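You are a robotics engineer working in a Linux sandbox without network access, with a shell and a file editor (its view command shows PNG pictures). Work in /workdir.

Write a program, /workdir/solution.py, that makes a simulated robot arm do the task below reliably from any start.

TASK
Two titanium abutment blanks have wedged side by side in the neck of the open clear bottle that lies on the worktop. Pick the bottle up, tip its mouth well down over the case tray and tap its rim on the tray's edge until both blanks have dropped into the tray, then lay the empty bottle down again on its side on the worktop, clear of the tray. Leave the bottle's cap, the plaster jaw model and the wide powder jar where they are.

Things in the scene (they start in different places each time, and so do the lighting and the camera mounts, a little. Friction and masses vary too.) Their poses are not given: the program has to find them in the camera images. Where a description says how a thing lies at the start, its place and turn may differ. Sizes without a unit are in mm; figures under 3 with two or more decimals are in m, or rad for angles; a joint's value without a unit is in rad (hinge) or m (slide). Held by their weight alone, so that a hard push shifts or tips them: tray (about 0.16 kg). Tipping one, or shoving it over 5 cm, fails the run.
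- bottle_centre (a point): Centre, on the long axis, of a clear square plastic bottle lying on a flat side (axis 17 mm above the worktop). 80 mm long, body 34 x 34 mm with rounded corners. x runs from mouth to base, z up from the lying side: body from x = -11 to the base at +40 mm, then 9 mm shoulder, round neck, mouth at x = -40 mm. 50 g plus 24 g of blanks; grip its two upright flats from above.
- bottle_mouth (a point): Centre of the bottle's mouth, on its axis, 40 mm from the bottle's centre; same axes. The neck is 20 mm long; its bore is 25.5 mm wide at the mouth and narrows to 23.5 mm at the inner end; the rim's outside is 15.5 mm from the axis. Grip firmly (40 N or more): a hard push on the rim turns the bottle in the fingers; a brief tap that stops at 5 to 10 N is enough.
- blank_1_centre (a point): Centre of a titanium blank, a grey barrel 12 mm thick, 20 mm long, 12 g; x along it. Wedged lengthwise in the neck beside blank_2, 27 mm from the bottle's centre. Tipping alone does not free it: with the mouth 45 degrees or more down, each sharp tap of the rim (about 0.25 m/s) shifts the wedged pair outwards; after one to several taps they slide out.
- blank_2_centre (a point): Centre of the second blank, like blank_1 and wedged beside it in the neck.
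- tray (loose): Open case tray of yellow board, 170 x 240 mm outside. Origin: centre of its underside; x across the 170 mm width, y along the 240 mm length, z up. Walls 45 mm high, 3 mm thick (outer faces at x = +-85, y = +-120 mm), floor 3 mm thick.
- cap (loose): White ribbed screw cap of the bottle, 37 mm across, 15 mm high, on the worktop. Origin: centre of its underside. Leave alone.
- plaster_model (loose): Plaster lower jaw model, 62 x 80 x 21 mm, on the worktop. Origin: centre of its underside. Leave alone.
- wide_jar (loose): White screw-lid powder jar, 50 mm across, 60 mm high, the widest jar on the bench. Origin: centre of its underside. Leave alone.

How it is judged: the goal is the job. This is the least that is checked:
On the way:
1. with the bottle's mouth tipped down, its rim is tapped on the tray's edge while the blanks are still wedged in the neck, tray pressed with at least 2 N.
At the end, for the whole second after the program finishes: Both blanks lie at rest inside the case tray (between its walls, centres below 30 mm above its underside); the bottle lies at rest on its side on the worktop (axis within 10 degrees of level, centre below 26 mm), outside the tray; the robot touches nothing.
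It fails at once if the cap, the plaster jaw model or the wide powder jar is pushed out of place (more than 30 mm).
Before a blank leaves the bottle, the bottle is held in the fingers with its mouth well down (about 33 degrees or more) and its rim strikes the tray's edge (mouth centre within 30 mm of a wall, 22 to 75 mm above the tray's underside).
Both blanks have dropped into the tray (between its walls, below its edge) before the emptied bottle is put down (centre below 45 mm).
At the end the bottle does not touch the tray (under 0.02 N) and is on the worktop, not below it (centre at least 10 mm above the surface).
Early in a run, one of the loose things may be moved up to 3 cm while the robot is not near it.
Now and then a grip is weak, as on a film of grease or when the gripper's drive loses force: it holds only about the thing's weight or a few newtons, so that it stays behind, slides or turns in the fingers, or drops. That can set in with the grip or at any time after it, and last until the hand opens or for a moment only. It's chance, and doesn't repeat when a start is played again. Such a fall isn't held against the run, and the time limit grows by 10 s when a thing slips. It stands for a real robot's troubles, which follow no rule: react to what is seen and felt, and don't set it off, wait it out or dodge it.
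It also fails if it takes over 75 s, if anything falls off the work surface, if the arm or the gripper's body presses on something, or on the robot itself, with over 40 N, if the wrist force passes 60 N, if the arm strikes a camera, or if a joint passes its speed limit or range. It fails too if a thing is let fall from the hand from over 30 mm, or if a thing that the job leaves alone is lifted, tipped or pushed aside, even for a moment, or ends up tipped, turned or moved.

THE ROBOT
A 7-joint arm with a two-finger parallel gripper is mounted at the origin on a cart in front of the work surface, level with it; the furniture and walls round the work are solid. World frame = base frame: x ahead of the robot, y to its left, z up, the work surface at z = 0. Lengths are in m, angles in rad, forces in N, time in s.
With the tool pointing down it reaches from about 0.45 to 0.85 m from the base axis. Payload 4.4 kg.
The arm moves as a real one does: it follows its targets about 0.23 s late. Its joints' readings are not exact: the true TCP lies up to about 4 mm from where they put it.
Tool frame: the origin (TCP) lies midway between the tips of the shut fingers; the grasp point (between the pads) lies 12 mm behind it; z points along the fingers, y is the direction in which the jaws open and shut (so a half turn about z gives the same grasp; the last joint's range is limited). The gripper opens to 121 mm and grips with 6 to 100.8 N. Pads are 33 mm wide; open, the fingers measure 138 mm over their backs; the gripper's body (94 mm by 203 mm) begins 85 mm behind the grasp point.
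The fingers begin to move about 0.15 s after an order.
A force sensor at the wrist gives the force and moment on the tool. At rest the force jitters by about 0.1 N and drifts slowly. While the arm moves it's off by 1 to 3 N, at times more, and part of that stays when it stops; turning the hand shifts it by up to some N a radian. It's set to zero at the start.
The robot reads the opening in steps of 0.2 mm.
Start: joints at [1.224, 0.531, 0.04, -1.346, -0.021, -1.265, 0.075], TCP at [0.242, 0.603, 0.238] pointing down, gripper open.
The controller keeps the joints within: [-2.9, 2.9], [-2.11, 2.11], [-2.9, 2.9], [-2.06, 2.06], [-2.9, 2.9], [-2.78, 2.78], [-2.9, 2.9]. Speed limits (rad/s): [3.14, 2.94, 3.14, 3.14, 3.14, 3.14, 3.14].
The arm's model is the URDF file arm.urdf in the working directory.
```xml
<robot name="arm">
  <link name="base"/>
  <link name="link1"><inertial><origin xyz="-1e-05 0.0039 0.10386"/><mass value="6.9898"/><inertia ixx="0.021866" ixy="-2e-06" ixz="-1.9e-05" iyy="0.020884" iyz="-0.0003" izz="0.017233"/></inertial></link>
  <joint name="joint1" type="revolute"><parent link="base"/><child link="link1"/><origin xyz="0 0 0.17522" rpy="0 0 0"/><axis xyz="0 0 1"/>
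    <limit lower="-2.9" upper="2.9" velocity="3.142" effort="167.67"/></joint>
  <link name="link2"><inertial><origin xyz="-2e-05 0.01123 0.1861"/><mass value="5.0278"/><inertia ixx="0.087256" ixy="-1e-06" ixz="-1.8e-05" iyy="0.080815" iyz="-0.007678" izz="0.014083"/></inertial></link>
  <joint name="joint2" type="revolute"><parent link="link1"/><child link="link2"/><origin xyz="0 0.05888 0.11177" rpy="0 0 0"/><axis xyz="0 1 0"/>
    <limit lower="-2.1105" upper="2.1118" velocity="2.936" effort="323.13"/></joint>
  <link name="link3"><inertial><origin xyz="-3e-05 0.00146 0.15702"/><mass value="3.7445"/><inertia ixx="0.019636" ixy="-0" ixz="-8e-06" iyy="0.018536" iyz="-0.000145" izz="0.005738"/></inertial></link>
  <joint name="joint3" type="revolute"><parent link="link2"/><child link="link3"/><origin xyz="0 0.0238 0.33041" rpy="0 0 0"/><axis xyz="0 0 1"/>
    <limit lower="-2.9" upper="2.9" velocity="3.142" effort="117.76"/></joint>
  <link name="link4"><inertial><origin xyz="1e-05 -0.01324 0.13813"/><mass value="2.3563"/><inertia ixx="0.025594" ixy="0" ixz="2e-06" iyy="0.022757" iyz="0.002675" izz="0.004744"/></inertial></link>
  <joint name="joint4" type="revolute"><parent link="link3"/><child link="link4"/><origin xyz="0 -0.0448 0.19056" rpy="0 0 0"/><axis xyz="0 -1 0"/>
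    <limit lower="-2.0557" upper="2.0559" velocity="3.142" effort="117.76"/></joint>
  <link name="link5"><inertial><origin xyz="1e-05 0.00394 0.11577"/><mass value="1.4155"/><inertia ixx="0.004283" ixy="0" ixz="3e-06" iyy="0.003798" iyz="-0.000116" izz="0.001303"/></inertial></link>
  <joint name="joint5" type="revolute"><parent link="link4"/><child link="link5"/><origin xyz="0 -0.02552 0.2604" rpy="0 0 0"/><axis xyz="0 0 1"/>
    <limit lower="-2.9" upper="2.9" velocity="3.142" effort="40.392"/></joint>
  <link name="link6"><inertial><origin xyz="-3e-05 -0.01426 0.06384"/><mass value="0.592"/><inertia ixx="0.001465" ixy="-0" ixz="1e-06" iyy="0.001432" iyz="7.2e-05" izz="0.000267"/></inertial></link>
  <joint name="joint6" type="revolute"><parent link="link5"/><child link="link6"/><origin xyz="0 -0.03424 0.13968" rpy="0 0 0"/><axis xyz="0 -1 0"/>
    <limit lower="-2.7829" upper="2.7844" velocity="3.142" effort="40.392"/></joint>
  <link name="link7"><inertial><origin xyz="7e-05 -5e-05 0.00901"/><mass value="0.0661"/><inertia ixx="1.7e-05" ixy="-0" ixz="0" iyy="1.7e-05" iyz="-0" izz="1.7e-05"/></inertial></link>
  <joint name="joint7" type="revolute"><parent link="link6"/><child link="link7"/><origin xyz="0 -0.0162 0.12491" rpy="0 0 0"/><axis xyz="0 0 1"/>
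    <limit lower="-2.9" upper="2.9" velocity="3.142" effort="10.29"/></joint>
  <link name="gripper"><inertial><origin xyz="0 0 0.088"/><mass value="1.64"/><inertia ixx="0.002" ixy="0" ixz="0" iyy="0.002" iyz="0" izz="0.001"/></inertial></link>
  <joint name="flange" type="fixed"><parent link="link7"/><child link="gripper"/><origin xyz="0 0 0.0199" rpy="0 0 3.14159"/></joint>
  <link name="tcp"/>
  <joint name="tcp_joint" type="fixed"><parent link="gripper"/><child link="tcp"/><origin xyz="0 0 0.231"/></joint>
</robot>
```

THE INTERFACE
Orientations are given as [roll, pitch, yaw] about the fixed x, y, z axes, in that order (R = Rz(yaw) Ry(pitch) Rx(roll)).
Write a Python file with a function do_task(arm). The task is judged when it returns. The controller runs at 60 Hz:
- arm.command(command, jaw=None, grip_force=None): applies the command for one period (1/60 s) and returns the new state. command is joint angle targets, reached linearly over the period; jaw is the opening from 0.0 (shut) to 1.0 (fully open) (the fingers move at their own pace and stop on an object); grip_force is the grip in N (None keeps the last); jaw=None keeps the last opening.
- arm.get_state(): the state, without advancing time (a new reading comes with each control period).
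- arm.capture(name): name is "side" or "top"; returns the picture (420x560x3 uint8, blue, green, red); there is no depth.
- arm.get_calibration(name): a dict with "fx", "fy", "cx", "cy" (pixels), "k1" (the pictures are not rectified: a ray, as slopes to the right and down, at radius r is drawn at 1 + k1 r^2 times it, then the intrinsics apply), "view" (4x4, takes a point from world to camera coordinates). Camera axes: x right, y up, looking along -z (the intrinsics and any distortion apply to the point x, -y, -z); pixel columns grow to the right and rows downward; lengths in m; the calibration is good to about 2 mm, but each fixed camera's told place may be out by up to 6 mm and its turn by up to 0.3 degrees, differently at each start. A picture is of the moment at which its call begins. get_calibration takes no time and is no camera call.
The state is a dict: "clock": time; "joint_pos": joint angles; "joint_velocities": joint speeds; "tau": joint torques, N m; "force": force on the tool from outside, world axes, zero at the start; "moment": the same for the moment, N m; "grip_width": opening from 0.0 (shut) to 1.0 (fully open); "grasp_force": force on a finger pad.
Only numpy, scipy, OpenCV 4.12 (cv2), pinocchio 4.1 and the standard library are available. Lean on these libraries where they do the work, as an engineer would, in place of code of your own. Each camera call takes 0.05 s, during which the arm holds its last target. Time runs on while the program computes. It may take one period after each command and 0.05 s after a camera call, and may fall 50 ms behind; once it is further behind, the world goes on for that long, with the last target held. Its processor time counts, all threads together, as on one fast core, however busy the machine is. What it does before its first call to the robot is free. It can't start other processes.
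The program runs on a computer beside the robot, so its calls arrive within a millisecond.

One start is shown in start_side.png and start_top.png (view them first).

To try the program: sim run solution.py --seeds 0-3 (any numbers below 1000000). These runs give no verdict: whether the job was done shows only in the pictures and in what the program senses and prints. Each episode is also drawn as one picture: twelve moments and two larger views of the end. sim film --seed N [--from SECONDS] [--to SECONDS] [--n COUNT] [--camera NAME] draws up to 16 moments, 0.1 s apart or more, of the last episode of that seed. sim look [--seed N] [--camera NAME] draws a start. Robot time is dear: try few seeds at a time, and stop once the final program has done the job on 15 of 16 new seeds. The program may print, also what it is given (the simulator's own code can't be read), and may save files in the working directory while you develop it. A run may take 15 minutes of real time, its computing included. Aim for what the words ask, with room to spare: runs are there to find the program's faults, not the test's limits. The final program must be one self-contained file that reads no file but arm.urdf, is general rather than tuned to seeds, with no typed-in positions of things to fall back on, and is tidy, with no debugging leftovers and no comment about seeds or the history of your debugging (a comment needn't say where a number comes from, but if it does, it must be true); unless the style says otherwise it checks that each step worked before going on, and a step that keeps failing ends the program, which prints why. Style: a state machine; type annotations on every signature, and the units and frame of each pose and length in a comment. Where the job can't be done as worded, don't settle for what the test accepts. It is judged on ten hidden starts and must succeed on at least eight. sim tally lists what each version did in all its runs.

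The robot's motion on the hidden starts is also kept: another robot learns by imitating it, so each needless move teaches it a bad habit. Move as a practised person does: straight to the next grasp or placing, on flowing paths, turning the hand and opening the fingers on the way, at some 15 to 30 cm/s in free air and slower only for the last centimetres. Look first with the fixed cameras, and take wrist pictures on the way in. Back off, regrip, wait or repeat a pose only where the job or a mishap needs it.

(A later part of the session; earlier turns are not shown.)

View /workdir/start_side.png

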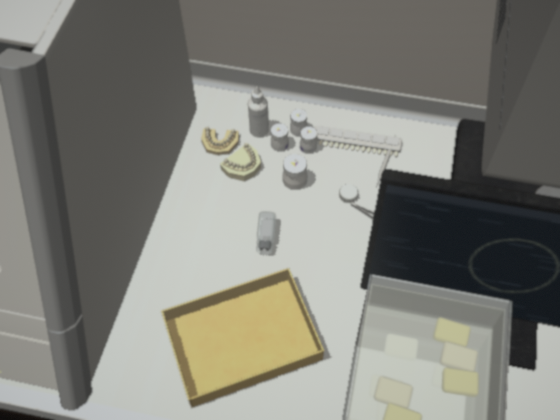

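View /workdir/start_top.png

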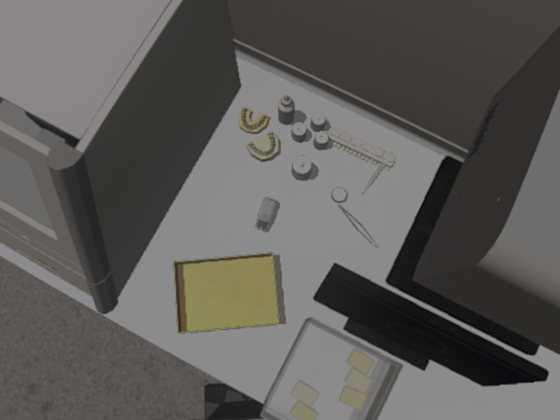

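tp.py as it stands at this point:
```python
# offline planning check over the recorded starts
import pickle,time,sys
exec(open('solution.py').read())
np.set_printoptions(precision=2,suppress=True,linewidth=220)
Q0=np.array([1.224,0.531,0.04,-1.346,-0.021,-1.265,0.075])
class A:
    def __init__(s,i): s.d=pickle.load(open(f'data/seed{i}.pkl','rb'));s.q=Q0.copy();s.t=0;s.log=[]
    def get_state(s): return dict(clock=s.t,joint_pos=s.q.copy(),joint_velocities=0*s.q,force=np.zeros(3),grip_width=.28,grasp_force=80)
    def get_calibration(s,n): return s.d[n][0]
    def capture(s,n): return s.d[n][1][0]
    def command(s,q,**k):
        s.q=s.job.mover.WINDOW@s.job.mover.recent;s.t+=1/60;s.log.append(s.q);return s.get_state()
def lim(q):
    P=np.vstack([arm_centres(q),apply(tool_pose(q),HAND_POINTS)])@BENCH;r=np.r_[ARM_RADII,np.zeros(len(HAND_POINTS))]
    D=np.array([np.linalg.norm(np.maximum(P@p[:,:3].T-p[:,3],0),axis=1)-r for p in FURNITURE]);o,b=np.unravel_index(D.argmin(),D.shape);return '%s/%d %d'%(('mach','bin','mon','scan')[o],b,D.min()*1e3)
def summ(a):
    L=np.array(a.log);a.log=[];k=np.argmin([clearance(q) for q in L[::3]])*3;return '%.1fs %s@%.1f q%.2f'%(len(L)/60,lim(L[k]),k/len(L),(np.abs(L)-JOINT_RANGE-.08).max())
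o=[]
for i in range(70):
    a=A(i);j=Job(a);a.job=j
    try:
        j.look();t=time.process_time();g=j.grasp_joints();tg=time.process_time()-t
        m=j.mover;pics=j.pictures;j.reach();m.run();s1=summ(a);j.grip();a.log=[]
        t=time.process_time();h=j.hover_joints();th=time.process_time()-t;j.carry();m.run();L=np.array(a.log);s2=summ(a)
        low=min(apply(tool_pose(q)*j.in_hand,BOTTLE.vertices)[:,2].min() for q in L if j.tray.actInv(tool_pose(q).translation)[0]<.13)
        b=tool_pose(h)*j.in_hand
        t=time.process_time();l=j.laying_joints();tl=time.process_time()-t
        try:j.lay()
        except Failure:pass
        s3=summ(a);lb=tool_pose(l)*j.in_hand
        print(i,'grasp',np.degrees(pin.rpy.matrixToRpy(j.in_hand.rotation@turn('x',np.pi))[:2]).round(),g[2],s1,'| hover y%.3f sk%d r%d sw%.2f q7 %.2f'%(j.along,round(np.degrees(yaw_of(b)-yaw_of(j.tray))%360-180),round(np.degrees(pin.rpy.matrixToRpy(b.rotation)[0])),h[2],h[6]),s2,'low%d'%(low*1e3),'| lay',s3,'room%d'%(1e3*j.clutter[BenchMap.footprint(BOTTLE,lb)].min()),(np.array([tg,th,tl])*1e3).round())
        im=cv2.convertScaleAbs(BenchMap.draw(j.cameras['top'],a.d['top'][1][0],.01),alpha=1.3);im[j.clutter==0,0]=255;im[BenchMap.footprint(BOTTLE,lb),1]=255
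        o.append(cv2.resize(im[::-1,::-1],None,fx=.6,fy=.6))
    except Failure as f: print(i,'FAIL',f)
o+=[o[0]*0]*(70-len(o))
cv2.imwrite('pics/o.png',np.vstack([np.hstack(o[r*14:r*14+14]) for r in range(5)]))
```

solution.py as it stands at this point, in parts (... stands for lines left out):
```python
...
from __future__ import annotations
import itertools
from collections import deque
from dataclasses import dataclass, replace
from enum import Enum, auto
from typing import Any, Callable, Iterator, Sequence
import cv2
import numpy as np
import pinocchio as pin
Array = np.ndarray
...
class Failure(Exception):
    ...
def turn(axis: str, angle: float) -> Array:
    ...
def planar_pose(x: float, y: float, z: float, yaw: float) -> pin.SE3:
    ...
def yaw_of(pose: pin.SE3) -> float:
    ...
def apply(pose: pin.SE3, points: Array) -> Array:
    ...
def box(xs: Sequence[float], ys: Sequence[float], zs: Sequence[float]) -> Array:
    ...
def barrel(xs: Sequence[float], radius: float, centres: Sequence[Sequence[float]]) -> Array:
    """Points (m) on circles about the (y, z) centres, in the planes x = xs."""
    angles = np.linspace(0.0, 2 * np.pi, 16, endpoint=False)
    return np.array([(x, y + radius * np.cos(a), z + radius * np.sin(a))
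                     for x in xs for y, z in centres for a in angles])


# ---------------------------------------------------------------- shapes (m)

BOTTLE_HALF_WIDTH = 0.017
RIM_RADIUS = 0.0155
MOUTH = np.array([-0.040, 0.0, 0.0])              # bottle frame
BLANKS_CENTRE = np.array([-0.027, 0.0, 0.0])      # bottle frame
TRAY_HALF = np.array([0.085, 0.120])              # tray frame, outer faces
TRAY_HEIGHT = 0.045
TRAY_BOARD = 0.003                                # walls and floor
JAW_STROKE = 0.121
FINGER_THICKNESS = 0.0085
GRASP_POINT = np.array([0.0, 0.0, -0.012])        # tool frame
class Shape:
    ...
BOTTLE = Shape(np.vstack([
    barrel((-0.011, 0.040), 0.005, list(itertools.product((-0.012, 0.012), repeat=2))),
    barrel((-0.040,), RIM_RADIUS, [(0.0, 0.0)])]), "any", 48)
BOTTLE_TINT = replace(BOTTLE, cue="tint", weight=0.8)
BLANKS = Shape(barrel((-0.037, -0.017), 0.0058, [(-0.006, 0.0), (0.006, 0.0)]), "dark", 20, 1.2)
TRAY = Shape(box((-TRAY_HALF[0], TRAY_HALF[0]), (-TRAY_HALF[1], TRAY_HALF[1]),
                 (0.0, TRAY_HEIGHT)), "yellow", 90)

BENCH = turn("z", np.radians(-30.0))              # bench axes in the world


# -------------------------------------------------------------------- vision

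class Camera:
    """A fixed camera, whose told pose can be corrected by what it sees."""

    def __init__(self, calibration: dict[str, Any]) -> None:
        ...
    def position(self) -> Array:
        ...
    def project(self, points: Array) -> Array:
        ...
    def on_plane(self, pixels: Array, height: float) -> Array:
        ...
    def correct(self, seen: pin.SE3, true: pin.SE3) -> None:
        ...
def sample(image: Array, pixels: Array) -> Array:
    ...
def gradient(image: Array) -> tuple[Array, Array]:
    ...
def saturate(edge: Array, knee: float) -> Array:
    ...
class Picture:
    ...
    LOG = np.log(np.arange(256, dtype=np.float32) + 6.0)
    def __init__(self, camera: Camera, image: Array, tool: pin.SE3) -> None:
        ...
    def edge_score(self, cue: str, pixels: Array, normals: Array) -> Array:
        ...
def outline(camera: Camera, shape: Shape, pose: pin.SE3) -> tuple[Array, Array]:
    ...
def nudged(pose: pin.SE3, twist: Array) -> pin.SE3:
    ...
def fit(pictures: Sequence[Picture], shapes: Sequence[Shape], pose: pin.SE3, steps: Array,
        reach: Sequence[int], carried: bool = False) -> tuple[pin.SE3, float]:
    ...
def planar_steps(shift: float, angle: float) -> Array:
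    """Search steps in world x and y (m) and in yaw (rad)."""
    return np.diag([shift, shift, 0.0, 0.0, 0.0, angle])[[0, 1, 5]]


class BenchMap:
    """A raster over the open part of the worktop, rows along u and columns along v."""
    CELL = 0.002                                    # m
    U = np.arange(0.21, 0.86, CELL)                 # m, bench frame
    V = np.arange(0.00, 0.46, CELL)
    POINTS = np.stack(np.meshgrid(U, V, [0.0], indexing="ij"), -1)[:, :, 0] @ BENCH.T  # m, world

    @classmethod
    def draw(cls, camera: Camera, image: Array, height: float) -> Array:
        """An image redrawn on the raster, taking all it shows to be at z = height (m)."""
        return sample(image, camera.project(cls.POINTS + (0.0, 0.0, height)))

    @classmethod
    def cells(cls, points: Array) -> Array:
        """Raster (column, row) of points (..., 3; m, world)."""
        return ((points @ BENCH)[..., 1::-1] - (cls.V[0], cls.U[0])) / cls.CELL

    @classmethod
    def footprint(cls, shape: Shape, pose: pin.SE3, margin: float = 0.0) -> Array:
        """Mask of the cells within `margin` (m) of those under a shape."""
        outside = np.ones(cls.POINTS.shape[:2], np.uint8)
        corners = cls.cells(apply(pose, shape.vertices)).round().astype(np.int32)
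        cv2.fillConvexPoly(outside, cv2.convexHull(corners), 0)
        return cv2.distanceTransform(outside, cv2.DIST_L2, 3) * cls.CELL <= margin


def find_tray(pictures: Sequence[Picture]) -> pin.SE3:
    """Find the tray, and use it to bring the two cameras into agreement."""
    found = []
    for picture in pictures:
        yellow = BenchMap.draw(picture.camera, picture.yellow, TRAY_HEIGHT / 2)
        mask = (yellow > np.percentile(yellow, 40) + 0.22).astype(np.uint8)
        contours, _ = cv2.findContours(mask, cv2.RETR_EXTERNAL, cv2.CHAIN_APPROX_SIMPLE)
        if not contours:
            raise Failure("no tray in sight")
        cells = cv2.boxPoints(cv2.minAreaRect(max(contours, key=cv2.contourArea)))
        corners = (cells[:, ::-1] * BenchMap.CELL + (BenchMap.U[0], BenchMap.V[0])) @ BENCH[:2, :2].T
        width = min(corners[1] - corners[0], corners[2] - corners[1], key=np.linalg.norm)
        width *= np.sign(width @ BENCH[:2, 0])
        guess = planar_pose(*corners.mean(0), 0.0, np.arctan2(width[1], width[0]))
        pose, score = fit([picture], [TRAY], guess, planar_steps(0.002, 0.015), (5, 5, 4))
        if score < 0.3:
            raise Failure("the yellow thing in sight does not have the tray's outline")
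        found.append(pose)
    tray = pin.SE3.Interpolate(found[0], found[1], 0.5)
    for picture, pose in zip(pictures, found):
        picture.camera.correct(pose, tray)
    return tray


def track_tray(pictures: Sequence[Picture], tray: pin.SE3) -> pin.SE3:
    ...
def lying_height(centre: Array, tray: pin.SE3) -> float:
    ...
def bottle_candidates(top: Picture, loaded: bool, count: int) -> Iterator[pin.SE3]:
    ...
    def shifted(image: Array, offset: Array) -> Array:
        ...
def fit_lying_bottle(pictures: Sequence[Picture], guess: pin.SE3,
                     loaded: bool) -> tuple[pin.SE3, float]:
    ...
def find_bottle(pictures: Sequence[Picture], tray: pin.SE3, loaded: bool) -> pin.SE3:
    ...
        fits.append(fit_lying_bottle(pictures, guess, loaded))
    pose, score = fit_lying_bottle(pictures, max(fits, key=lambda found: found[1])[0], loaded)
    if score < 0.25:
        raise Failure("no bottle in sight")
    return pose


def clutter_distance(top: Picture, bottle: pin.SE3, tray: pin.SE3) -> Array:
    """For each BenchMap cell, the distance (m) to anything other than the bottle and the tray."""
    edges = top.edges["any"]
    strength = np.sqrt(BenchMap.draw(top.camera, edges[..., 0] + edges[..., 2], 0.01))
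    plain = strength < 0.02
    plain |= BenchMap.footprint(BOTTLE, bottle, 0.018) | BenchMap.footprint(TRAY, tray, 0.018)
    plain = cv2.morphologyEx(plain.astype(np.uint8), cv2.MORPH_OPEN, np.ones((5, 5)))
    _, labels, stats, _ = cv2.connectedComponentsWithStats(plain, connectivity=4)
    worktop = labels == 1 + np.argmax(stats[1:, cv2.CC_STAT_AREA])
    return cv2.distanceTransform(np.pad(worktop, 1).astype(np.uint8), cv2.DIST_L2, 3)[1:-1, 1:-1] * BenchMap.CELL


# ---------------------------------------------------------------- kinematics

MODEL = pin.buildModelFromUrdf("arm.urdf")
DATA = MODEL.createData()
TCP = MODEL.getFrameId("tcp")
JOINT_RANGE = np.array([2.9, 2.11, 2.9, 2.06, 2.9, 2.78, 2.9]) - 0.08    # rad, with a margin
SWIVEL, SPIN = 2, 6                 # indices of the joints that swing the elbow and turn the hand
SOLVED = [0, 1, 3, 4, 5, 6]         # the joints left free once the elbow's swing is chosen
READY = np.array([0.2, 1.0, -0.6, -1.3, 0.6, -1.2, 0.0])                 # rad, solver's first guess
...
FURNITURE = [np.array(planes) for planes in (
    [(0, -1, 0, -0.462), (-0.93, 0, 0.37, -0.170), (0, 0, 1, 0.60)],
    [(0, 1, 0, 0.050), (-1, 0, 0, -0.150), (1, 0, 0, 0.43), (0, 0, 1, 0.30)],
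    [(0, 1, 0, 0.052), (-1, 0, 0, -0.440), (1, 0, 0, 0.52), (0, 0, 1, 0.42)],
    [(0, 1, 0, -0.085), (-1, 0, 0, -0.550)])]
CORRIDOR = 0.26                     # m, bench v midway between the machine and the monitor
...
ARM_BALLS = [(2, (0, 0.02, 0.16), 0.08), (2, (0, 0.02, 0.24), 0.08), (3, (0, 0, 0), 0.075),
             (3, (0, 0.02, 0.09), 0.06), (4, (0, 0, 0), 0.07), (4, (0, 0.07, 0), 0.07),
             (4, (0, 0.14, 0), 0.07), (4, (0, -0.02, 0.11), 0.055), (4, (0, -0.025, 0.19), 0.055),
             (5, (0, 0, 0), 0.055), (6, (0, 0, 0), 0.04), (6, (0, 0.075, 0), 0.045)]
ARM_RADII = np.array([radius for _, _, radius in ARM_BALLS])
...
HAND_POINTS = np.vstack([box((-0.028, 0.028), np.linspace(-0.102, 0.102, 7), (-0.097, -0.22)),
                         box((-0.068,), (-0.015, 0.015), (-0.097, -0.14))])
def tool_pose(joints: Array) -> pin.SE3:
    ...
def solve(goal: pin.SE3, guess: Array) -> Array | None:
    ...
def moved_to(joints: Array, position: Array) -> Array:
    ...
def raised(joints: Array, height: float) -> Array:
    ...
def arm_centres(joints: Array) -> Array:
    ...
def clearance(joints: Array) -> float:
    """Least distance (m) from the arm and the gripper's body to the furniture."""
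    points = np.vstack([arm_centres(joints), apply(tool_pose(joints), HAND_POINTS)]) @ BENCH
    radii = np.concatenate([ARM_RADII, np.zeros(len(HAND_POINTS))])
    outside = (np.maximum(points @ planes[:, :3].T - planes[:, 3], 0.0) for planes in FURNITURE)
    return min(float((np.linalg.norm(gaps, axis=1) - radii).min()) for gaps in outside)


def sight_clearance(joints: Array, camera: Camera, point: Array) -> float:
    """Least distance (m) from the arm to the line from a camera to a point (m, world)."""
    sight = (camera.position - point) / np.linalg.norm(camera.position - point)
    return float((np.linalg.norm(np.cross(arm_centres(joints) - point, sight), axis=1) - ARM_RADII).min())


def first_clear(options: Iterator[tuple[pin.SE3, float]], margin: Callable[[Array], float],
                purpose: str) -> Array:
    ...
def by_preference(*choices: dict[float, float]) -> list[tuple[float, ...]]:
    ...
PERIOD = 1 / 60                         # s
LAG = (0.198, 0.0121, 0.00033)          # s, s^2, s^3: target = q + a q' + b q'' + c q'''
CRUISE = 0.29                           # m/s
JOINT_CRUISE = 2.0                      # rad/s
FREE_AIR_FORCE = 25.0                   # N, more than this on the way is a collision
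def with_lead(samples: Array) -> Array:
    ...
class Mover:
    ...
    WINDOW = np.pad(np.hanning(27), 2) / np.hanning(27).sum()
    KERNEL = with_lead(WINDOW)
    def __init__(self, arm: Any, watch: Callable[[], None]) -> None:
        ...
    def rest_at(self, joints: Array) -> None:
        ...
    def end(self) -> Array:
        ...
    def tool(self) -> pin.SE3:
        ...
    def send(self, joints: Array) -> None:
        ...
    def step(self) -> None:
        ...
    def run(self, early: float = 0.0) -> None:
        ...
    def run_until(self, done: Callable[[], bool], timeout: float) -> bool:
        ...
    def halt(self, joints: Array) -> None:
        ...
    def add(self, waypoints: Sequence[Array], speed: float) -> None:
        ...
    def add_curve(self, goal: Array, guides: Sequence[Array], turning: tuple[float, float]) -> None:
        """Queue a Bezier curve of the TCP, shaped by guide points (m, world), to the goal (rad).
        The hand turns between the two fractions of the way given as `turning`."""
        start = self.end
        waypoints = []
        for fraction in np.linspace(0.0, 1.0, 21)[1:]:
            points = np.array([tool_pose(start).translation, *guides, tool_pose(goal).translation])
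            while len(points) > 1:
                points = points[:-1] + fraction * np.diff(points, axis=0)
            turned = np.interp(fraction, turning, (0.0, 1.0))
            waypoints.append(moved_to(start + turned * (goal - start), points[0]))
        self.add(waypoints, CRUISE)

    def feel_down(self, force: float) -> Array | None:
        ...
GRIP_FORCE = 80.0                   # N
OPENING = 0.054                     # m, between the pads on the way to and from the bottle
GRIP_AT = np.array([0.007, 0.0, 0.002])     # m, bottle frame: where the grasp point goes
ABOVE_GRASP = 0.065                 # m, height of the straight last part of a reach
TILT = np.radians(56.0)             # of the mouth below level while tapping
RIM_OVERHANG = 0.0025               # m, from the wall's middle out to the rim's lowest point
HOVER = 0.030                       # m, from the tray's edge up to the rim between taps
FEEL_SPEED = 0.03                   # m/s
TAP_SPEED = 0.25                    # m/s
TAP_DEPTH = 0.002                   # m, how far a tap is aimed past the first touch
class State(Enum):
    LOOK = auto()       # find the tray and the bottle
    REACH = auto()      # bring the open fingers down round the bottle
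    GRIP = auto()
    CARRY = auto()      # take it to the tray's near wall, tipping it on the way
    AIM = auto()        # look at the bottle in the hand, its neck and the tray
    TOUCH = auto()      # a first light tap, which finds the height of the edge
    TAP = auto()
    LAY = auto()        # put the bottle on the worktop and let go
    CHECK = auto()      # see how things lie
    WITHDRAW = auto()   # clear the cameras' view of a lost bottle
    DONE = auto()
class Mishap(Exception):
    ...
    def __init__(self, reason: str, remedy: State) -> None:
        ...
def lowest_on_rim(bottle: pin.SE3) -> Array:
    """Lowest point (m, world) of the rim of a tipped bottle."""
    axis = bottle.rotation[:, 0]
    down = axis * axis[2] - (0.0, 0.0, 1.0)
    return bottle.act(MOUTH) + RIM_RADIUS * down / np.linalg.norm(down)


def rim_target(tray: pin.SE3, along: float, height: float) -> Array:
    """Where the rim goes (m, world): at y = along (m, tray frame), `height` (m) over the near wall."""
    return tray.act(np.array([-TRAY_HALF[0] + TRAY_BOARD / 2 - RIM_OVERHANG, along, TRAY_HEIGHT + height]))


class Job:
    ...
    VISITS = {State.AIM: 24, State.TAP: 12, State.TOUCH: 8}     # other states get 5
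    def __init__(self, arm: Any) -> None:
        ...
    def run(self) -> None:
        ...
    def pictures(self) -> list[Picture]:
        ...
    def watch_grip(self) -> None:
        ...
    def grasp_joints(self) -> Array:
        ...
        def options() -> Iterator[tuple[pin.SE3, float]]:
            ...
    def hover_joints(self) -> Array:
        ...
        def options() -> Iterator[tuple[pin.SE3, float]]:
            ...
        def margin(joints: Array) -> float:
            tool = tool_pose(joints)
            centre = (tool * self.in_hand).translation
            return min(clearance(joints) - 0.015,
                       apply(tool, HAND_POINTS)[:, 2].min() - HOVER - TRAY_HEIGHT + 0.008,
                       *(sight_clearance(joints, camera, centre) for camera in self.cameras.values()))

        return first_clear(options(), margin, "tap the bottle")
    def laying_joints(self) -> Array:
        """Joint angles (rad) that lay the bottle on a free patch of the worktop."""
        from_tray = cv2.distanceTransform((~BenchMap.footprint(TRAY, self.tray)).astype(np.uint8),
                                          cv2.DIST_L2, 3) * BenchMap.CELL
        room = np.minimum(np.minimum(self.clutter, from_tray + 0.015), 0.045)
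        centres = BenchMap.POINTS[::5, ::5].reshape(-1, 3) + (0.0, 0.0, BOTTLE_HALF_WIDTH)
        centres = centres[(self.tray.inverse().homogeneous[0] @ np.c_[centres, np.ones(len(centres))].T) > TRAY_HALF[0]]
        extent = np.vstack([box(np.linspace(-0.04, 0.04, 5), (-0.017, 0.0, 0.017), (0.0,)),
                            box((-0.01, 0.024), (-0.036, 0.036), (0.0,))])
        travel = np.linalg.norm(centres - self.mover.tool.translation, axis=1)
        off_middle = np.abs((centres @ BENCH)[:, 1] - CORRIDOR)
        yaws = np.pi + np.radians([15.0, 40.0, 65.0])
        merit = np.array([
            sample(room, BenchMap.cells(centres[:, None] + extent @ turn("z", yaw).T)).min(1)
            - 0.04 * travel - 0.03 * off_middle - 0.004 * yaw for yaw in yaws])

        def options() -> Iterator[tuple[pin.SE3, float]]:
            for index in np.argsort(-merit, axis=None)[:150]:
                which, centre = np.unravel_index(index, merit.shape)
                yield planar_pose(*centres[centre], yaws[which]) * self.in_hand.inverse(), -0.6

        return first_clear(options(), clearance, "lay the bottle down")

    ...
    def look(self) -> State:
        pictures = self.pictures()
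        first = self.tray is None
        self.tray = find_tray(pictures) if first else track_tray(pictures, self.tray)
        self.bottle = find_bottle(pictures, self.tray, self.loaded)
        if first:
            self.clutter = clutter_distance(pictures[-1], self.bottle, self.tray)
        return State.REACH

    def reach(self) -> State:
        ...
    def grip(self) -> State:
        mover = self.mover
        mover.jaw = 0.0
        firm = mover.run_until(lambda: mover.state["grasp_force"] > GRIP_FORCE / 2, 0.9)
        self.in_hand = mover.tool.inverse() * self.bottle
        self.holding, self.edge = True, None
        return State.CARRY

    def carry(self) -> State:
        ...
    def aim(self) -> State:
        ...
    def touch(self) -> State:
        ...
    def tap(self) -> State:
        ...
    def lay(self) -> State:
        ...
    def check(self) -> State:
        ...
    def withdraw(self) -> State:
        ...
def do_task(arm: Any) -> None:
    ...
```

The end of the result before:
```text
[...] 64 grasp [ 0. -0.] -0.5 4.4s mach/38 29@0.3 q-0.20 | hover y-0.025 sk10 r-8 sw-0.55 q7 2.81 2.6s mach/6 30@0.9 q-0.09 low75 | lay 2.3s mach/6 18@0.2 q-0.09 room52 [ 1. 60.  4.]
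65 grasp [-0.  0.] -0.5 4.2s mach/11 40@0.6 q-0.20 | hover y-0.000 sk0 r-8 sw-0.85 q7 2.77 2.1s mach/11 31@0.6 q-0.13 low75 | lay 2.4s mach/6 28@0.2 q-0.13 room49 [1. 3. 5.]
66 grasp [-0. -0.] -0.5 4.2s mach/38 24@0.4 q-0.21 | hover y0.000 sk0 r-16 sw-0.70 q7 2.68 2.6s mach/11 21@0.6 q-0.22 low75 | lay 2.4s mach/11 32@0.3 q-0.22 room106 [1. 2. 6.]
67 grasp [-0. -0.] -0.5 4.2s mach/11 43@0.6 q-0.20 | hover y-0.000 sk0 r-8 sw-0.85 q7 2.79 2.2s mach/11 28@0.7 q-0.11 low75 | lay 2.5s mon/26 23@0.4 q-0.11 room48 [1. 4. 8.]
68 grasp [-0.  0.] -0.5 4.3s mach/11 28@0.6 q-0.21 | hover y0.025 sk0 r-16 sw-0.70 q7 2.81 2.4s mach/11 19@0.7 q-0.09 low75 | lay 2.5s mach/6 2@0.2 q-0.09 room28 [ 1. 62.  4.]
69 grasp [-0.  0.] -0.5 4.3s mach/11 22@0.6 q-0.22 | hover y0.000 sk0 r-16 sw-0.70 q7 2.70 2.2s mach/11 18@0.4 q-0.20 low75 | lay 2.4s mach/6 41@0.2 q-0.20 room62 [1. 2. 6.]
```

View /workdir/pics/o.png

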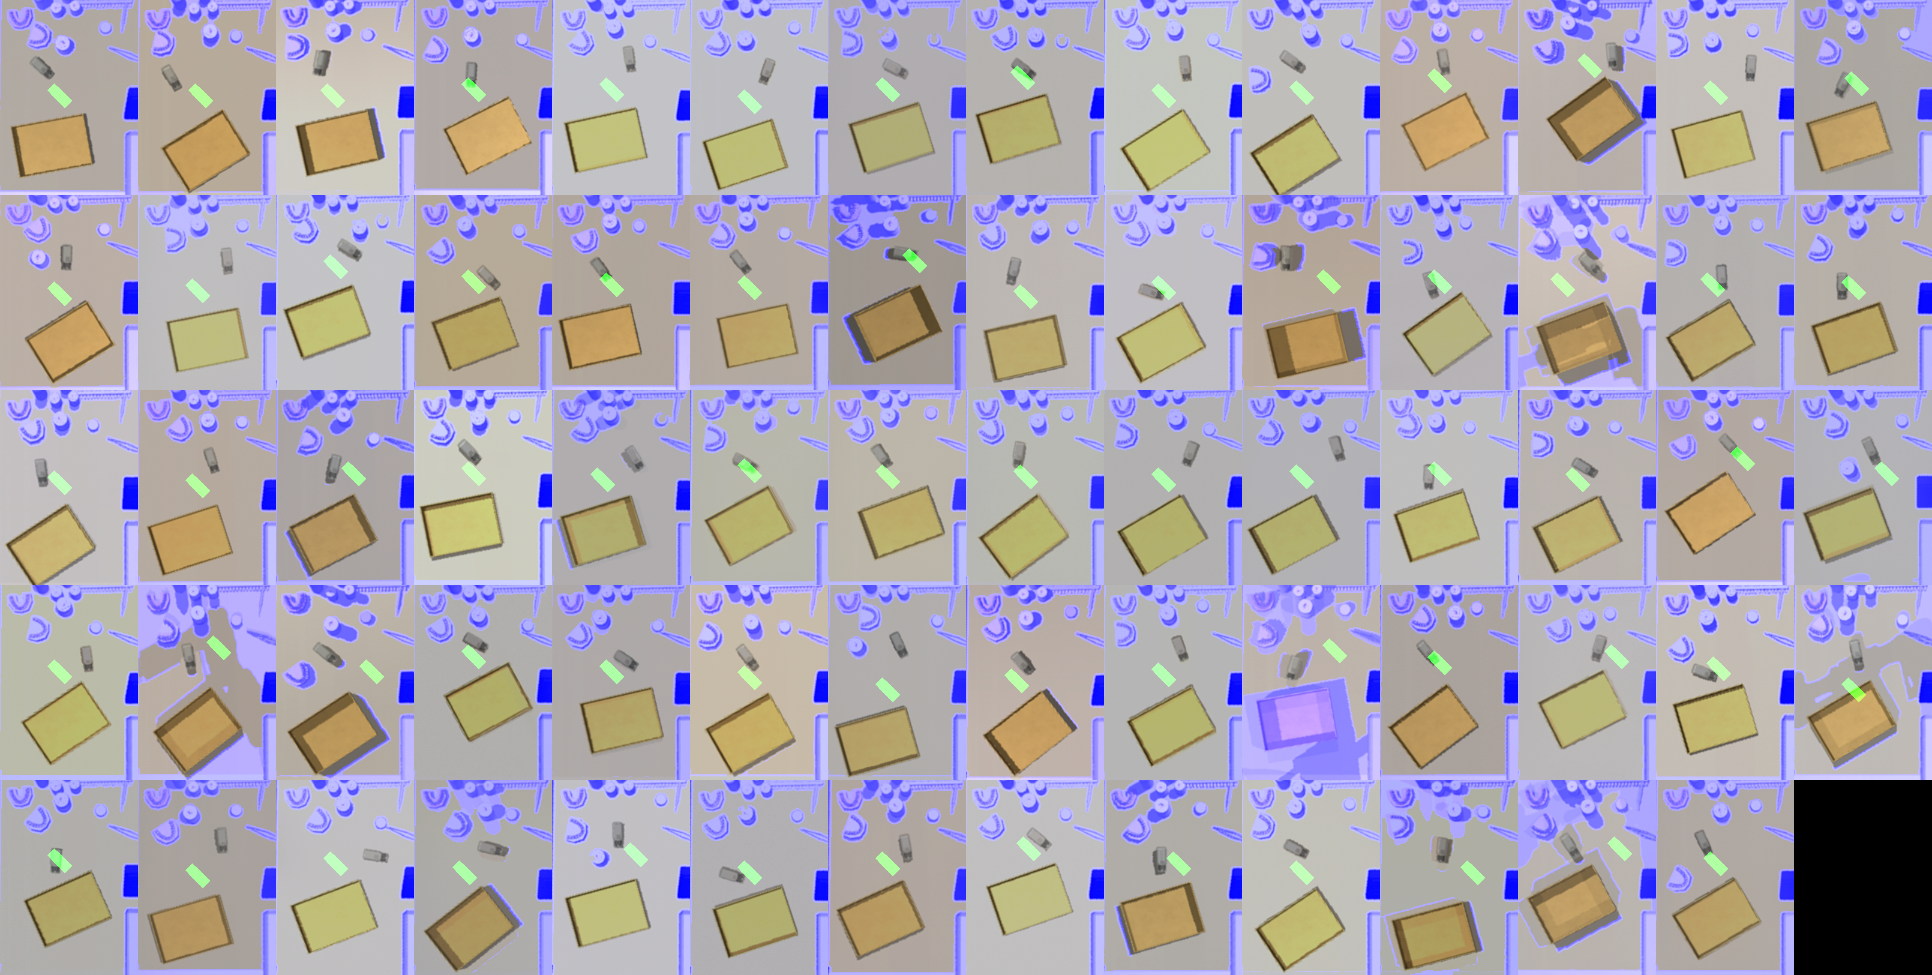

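```bash
cd /workdir; python - <<'E'
s=open('part_b.py').read()
i=s.index('def clutter_distance');j=s.index('# ----------------------------------------------------------------'+' kinematics')
s=s[:i]+'''def clutter_distance(pictures: Sequence[Picture], bottle: pin.SE3, tray: pin.SE3) -> Array:
    """For each BenchMap cell, the distance (m) to anything other than the bottle and the tray.

    Drawn onto the worktop's plane, the two pictures agree on shadows but not on raised things.
    """
    side, top = (cv2.GaussianBlur(BenchMap.draw(picture.camera, picture.red, 0.0), (0, 0), 1.3)
                 for picture in pictures)
    difference = side - top
    coded = np.clip(128 + 250 * (difference - np.median(difference)), 0, 255).astype(np.uint8)
    unexplained = np.abs(coded - cv2.medianBlur(coded, 51).astype(float)) / 250
    slope = cv2.dilate(np.hypot(*gradient(top)), np.ones((3, 3)))
    taken = unexplained > 0.03 + 1.3 * slope
    for picture, (shape, pose) in itertools.product(pictures, ((BOTTLE, bottle), (TRAY, tray))):
        shadow = picture.camera.on_plane(picture.camera.project(apply(pose, shape.vertices)), 0.0)
        taken &= BenchMap.distance_to(shadow) > 0.009
    taken = cv2.morphologyEx(taken.astype(np.uint8), cv2.MORPH_OPEN, np.ones((2, 2)))
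    taken = cv2.morphologyEx(taken, cv2.MORPH_CLOSE, np.ones((13, 13)))
    return cv2.distanceTransform(np.pad(1 - taken, 1), cv2.DIST_L2, 3)[1:-1, 1:-1] * BenchMap.CELL


'''+s[j:]
s=s.replace("clutter_distance(pictures[-1],","clutter_distance(pictures,")
s=s.replace('''        from_tray = cv2.distanceTransform((~BenchMap.footprint(TRAY, self.tray)).astype(np.uint8),
                                          cv2.DIST_L2, 3) * BenchMap.CELL
        room = np.minimum(np.minimum(self.clutter, from_tray + 0.015), 0.045)
''','''        from_tray = BenchMap.distance_to(apply(self.tray, TRAY.vertices))
        room = np.minimum(np.minimum(self.clutter, 1.5 * from_tray), 0.045)
''')
s=s.replace('''def sight_clearance''','''def kept_clear(joints: Array, wanted: float) -> Array:
    """Joint angles (rad) close by with the wanted clearance (m)."""
    for _ in range(3):
        room = clearance(joints)
        if room > wanted - 0.002:
            break
        slope = np.array([clearance(joints + step) - room for step in 0.01 * np.eye(7)]) / 0.01
        joints = joints + slope * (wanted - room) / (slope @ slope + 0.01)
    return joints


def sight_clearance''')
s=s.replace('''        waypoints = []
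        for fraction''','''        ends = tool_pose(start).translation, tool_pose(goal).translation
        room_at_start, room_at_goal = clearance(start), clearance(goal)
        waypoints = []
        for fraction''').replace("np.array([tool_pose(start).translation, *guides, tool_pose(goal).translation])","np.array([ends[0], *guides, ends[1]])")
s=s.replace('''            waypoints.append(moved_to(start + turned * (goal - start), points[0]))
''','''            room = min(0.03, room_at_start + 0.05 * fraction, room_at_goal + 0.05 * (1 - fraction))
            waypoints.append(kept_clear(moved_to(start + turned * (goal - start), points[0]), room))
''')
s=s.replace('''            centre = (tool * self.in_hand).translation
            return min(clearance(joints) - 0.015,
                       apply(tool, HAND_POINTS)[:, 2].min() - HOVER - TRAY_HEIGHT + 0.008,
''','''            centre = (tool * self.in_hand).translation
            hand = apply(self.tray.inverse() * tool, HAND_POINTS)
            over_floor = np.all(np.abs(hand[:, :2]) < TRAY_HALF - 0.025, axis=1)
            return min(clearance(joints) - 0.010,
                       (hand[:, 2] - HOVER - np.where(over_floor, 0.015, TRAY_HEIGHT)).min(),
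''')
open('part_b.py','w').write(s)
s=open('part_a.py').read()
i=s.index('    def footprint');j=s.index('def find_tray')
s=s[:i]+'''    def distance_to(cls, points: Array) -> Array:
        """For each cell, the level distance (m) to the convex hull of points (n, 3; m, world)."""
        outside = np.ones(cls.POINTS.shape[:2], np.uint8)
        cv2.fillConvexPoly(outside, cv2.convexHull(cls.cells(points).round().astype(np.int32)), 0)
        return cv2.distanceTransform(outside, cv2.DIST_L2, 3) * cls.CELL


'''+s[j:]
open('part_a.py','w').write(s)
s=open('tp.py').read().replace("BenchMap.footprint(BOTTLE,lb)","BenchMap.distance_to(apply(lb,BOTTLE.vertices))==0")
open('tp.py','w').write(s)
E
cat part_a.py part_b.py > solution.py; python tp.py > tp.log; grep -E "FAIL| (-[0-9]+|[0-9]|1[0-9])@|^32|r-24|sk20" tp.log
```

View /workdir/pics/o.png

```text
16 grasp [ 0. -0.] -0.5 4.4s mach/38 28@0.3 q-0.20 | hover y-0.025 sk20 r-24 sw-0.55 q7 2.75 2.6s mach/6 24@1.0 q-0.15 low75 | lay 2.4s mach/6 24@0.1 q-0.15 room84 [ 1. 53.  7.]
32 FAIL no clear arm posture to tap the bottle
68 grasp [-0.  0.] -0.5 4.3s mach/11 28@0.6 q-0.21 | hover y0.025 sk0 r-16 sw-0.70 q7 2.81 2.4s mach/11 28@1.0 q-0.09 low75 | lay 2.5s mach/11 17@0.2 q-0.09 room57 [ 1. 64.  4.]
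```

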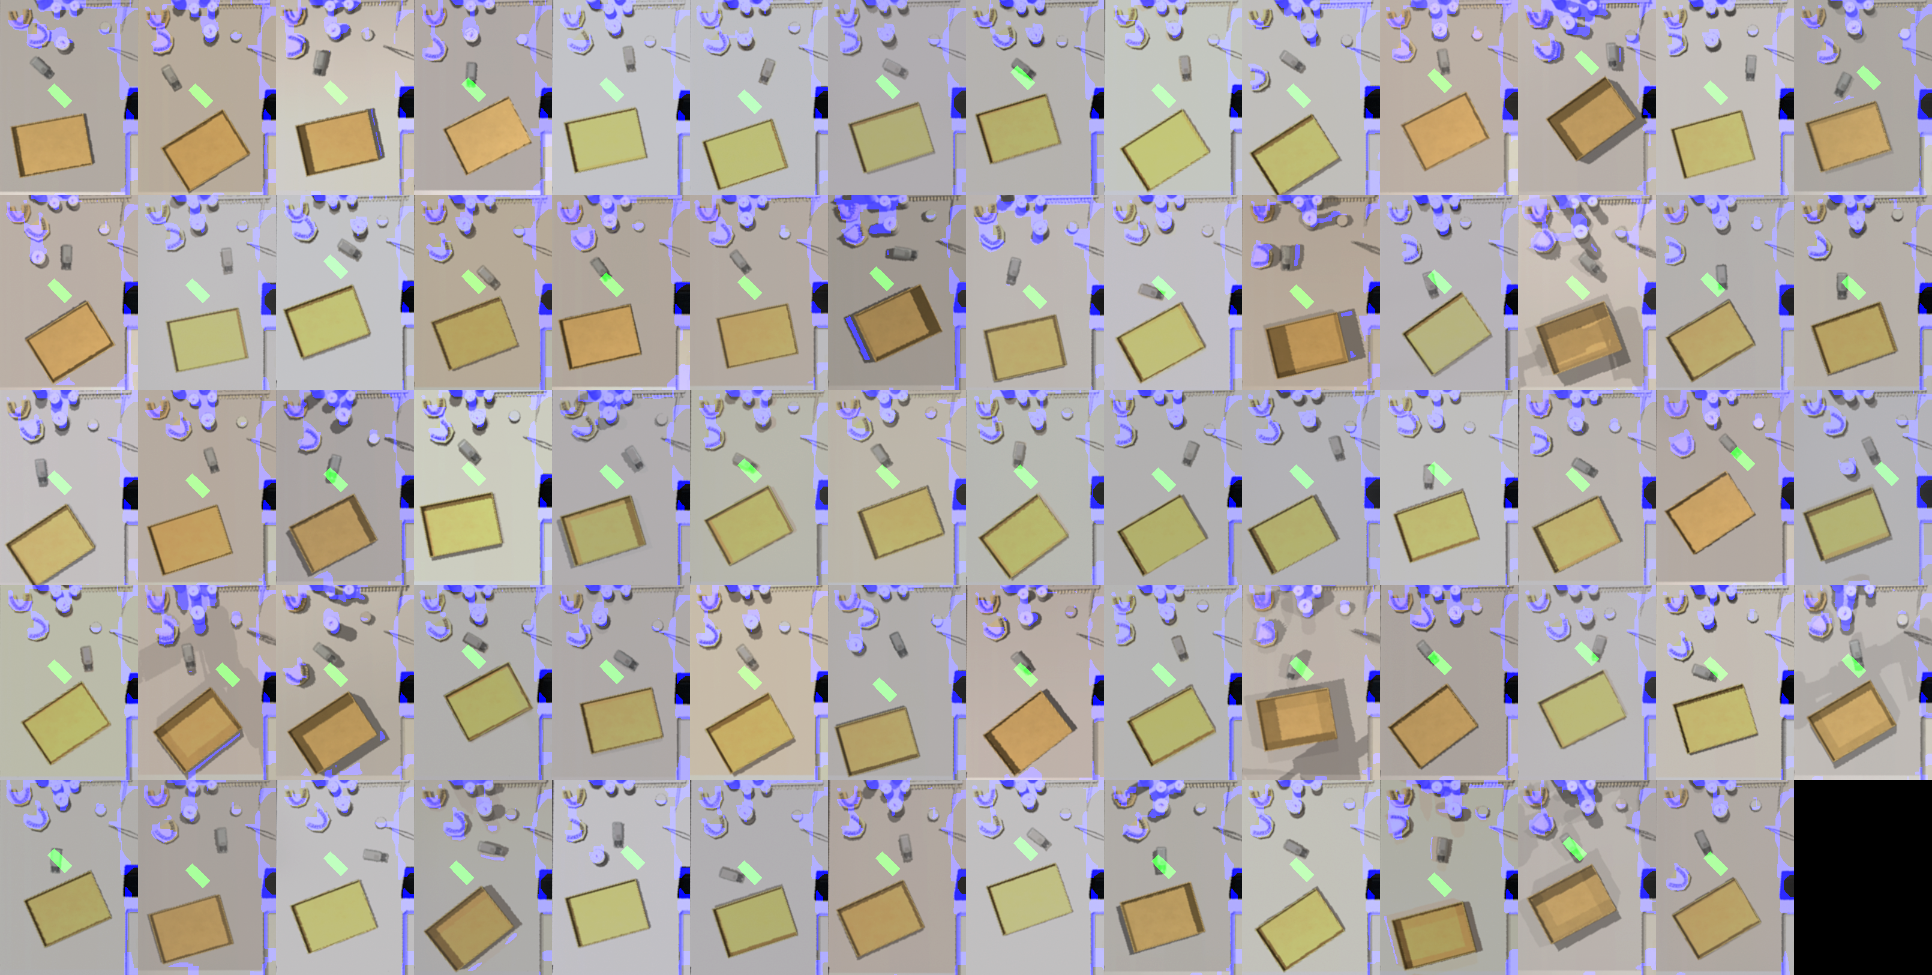

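```bash
cd /workdir; python - <<'E'
s=open('part_b.py').read()
s=s.replace("0.03 + 1.3 * slope","0.03 + 1.0 * slope")
s=s.replace("self.in_hand = mover.tool.inverse() * self.bottle","self.in_hand = squared(mover.tool.inverse() * self.bottle)")
s=s.replace('''def rim_target''','''def pitch_of(in_hand: pin.SE3) -> float:
    """Angle (rad) by which the bottle (tool frame) is turned between the pads, mouth down."""
    return float(np.arctan2(-in_hand.rotation[2, 0], in_hand.rotation[0, 0]))


def squared(in_hand: pin.SE3) -> pin.SE3:
    """The bottle (tool frame) once the closing pads have centred it and lined up its flats."""
    return pin.SE3(turn("y", pitch_of(in_hand)) @ turn("x", np.pi), in_hand.translation * (1, 0, 1))


def rim_target''')
open('part_b.py','w').write(s)
E
cat part_a.py part_b.py > solution.py; sed -i 's/for i in range(70)/for i in eval(sys.argv[1])/' tp.py; python tp.py [32,1,16]
cat > rec.py <<'E'


_do=do_task
def do_task(arm):
    import pickle,time,traceback
    class Rec:
        def __init__(s): s.log=[];s.pics=[];s.ev=[]
        def command(s,q,jaw=None,grip_force=None):
            jaw,grip_force=s.fault(jaw,grip_force)
            st=arm.command(q,jaw=jaw,grip_force=grip_force);s.log.append((np.array(q),st));return st
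        def fault(s,j,g): return j,g
        def get_state(s): return arm.get_state()
        def get_calibration(s,n): return arm.get_calibration(n)
        def capture(s,n):
            st=arm.get_state();im=arm.capture(n);j=s.job
            s.pics.append(dict(name=n,state=st,im=im,step=s.ev[-1][1],taps=j.taps,in_hand=j.in_hand.homogeneous.copy(),bottle=j.bottle.homogeneous.copy(),tray=None if j.tray is None else j.tray.homogeneous.copy(),view=j.cameras[n].view.copy()));return im
    r=Rec()
    #FAULT
    def wrap(n):
        f=getattr(Job,n)
        def g(self):
            r.job=self;r.ev.append((round(self.mover.state['clock'],1),n,len(r.log)));return f(self)
        setattr(Job,n,g)
    for st in State:
        if st is not State.DONE: wrap(st.name.lower())
    try: _do(r)
    except Exception: traceback.print_exc()
    print(' '.join('%s@%s'%(e[1],e[0]) for e in r.ev))
    t=np.array([s['clock'] for _,s in r.log]);d=np.diff(t);print('stalls',[(round(float(t[i]),1),round(float(d[i]),2)) for i in np.where(d>.075)[0]])
    f='data/r_%d.pkl'%time.time_ns();pickle.dump(dict(log=r.log,pics=r.pics,ev=r.ev,cal={n:arm.get_calibration(n) for n in('side','top')}),open(f,'wb'));print(f)
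E
cat > go.sh <<'E'
#!/bin/bash
# go.sh seeds tag [fault file]
cat part_a.py part_b.py > solution.py
if [ -n "$3" ]; then (cat solution.py; sed -e "/#FAULT/r $3" rec.py) > dev.py; else cat solution.py rec.py > dev.py; fi
sim run dev.py --seeds $1 > run.log
python - "$2" <<'P'
import re,os,sys
seed=None
for l in open('run.log'):
    m=re.match(r'seed (\d+):',l)
    if m: seed=m[1]
    m=re.search(r'data/r_\d+.pkl',l)
    if m: os.rename(m[0],f'data/{sys.argv[1]}_{seed}.pkl')
    elif 'printed:' not in l: print(l.rstrip().replace("(forces smoothed over 0.04 s; joint_speed as a share of its limit)",""))
P
E
chmod +x go.sh; ./go.sh 1-4 a
```

```text
32 FAIL no clear arm posture to tap the bottle
1 grasp [-0. -8.] -0.5 4.1s mach/26 22@0.9 q-0.21 | hover y0.000 sk0 r-16 sw-0.70 q7 2.62 2.3s mach/26 23@0.0 q-0.27 low75 | lay 2.4s mach/11 29@0.3 q-0.24 room150 [3. 2. 6.]
16 grasp [-0. -0.] -0.5 4.4s mach/38 28@0.3 q-0.20 | hover y-0.025 sk20 r-24 sw-0.55 q7 2.75 2.6s mach/6 24@1.0 q-0.15 low75 | lay 2.4s mach/6 24@0.1 q-0.15 room84 [ 1. 54.  4.]
seed 1: ran (14.97 s, 0.18 s of it while the program computed)
  peaks : {'wrist_N': 17.6, 'joint_speed': 0.64}
    aim 0.4568098417737267 [ 0.008  -0.002  -0.0027  0.     -0.1375  0.    ]
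    touch [-2.86116185e-05  1.55024809e-04 -1.14416874e-03]
    lay 0.0027887975249095698
    look@0.0 reach@0.1 grip@4.2 carry@4.6 aim@6.7 touch@6.8 tap@8.1 aim@8.8 tap@8.9 aim@9.7 tap@9.8 aim@10.6 lay@10.7 check@13.5
    stalls [(0.1, 0.25)]
seed 2: ran (9.51 s, 0.23 s of it while the program computed)
  peaks : {'wrist_N': 2.99, 'joint_speed': 0.63}
    aim 0.5000894178043712 [-0.0005 -0.0065  0.0016  0.     -0.1     0.    ]
    stopped: no edge
    look@0.0 reach@0.1 grip@4.5 carry@4.8 aim@6.8 touch@6.9
    stalls [(0.1, 0.29)]
seed 3: ran (9.38 s, 0.23 s of it while the program computed)
  peaks : {'wrist_N': 3.0, 'joint_speed': 0.64}
    aim 0.4947364939884706 [-0.0008  0.0037 -0.0002 -0.     -0.1    -0.    ]
    stopped: no edge
    look@0.0 reach@0.1 grip@4.4 carry@4.7 aim@6.6 touch@6.7
    stalls [(0.1, 0.3)]
seed 4: ran (9.97 s, 0.29 s of it while the program computed)
  peaks : {'wrist_N': 3.07, 'joint_speed': 0.64}
    aim 0.452733581716364 [ 0.0115  0.0025 -0.004   0.     -0.1312  0.    ]
    stopped: no edge
    look@0.0 reach@0.1 grip@4.7 carry@5.0 aim@7.1 touch@7.1
    stalls [(0.1, 0.36)]
seed 1 drawn, picture: /workdir/pics/film_77_1.png
seed 2 drawn, picture: /workdir/pics/film_77_2.png
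seed 3 drawn, picture: /workdir/pics/film_77_3.png
seed 4 drawn, picture: /workdir/pics/film_77_4.png
4 run
```

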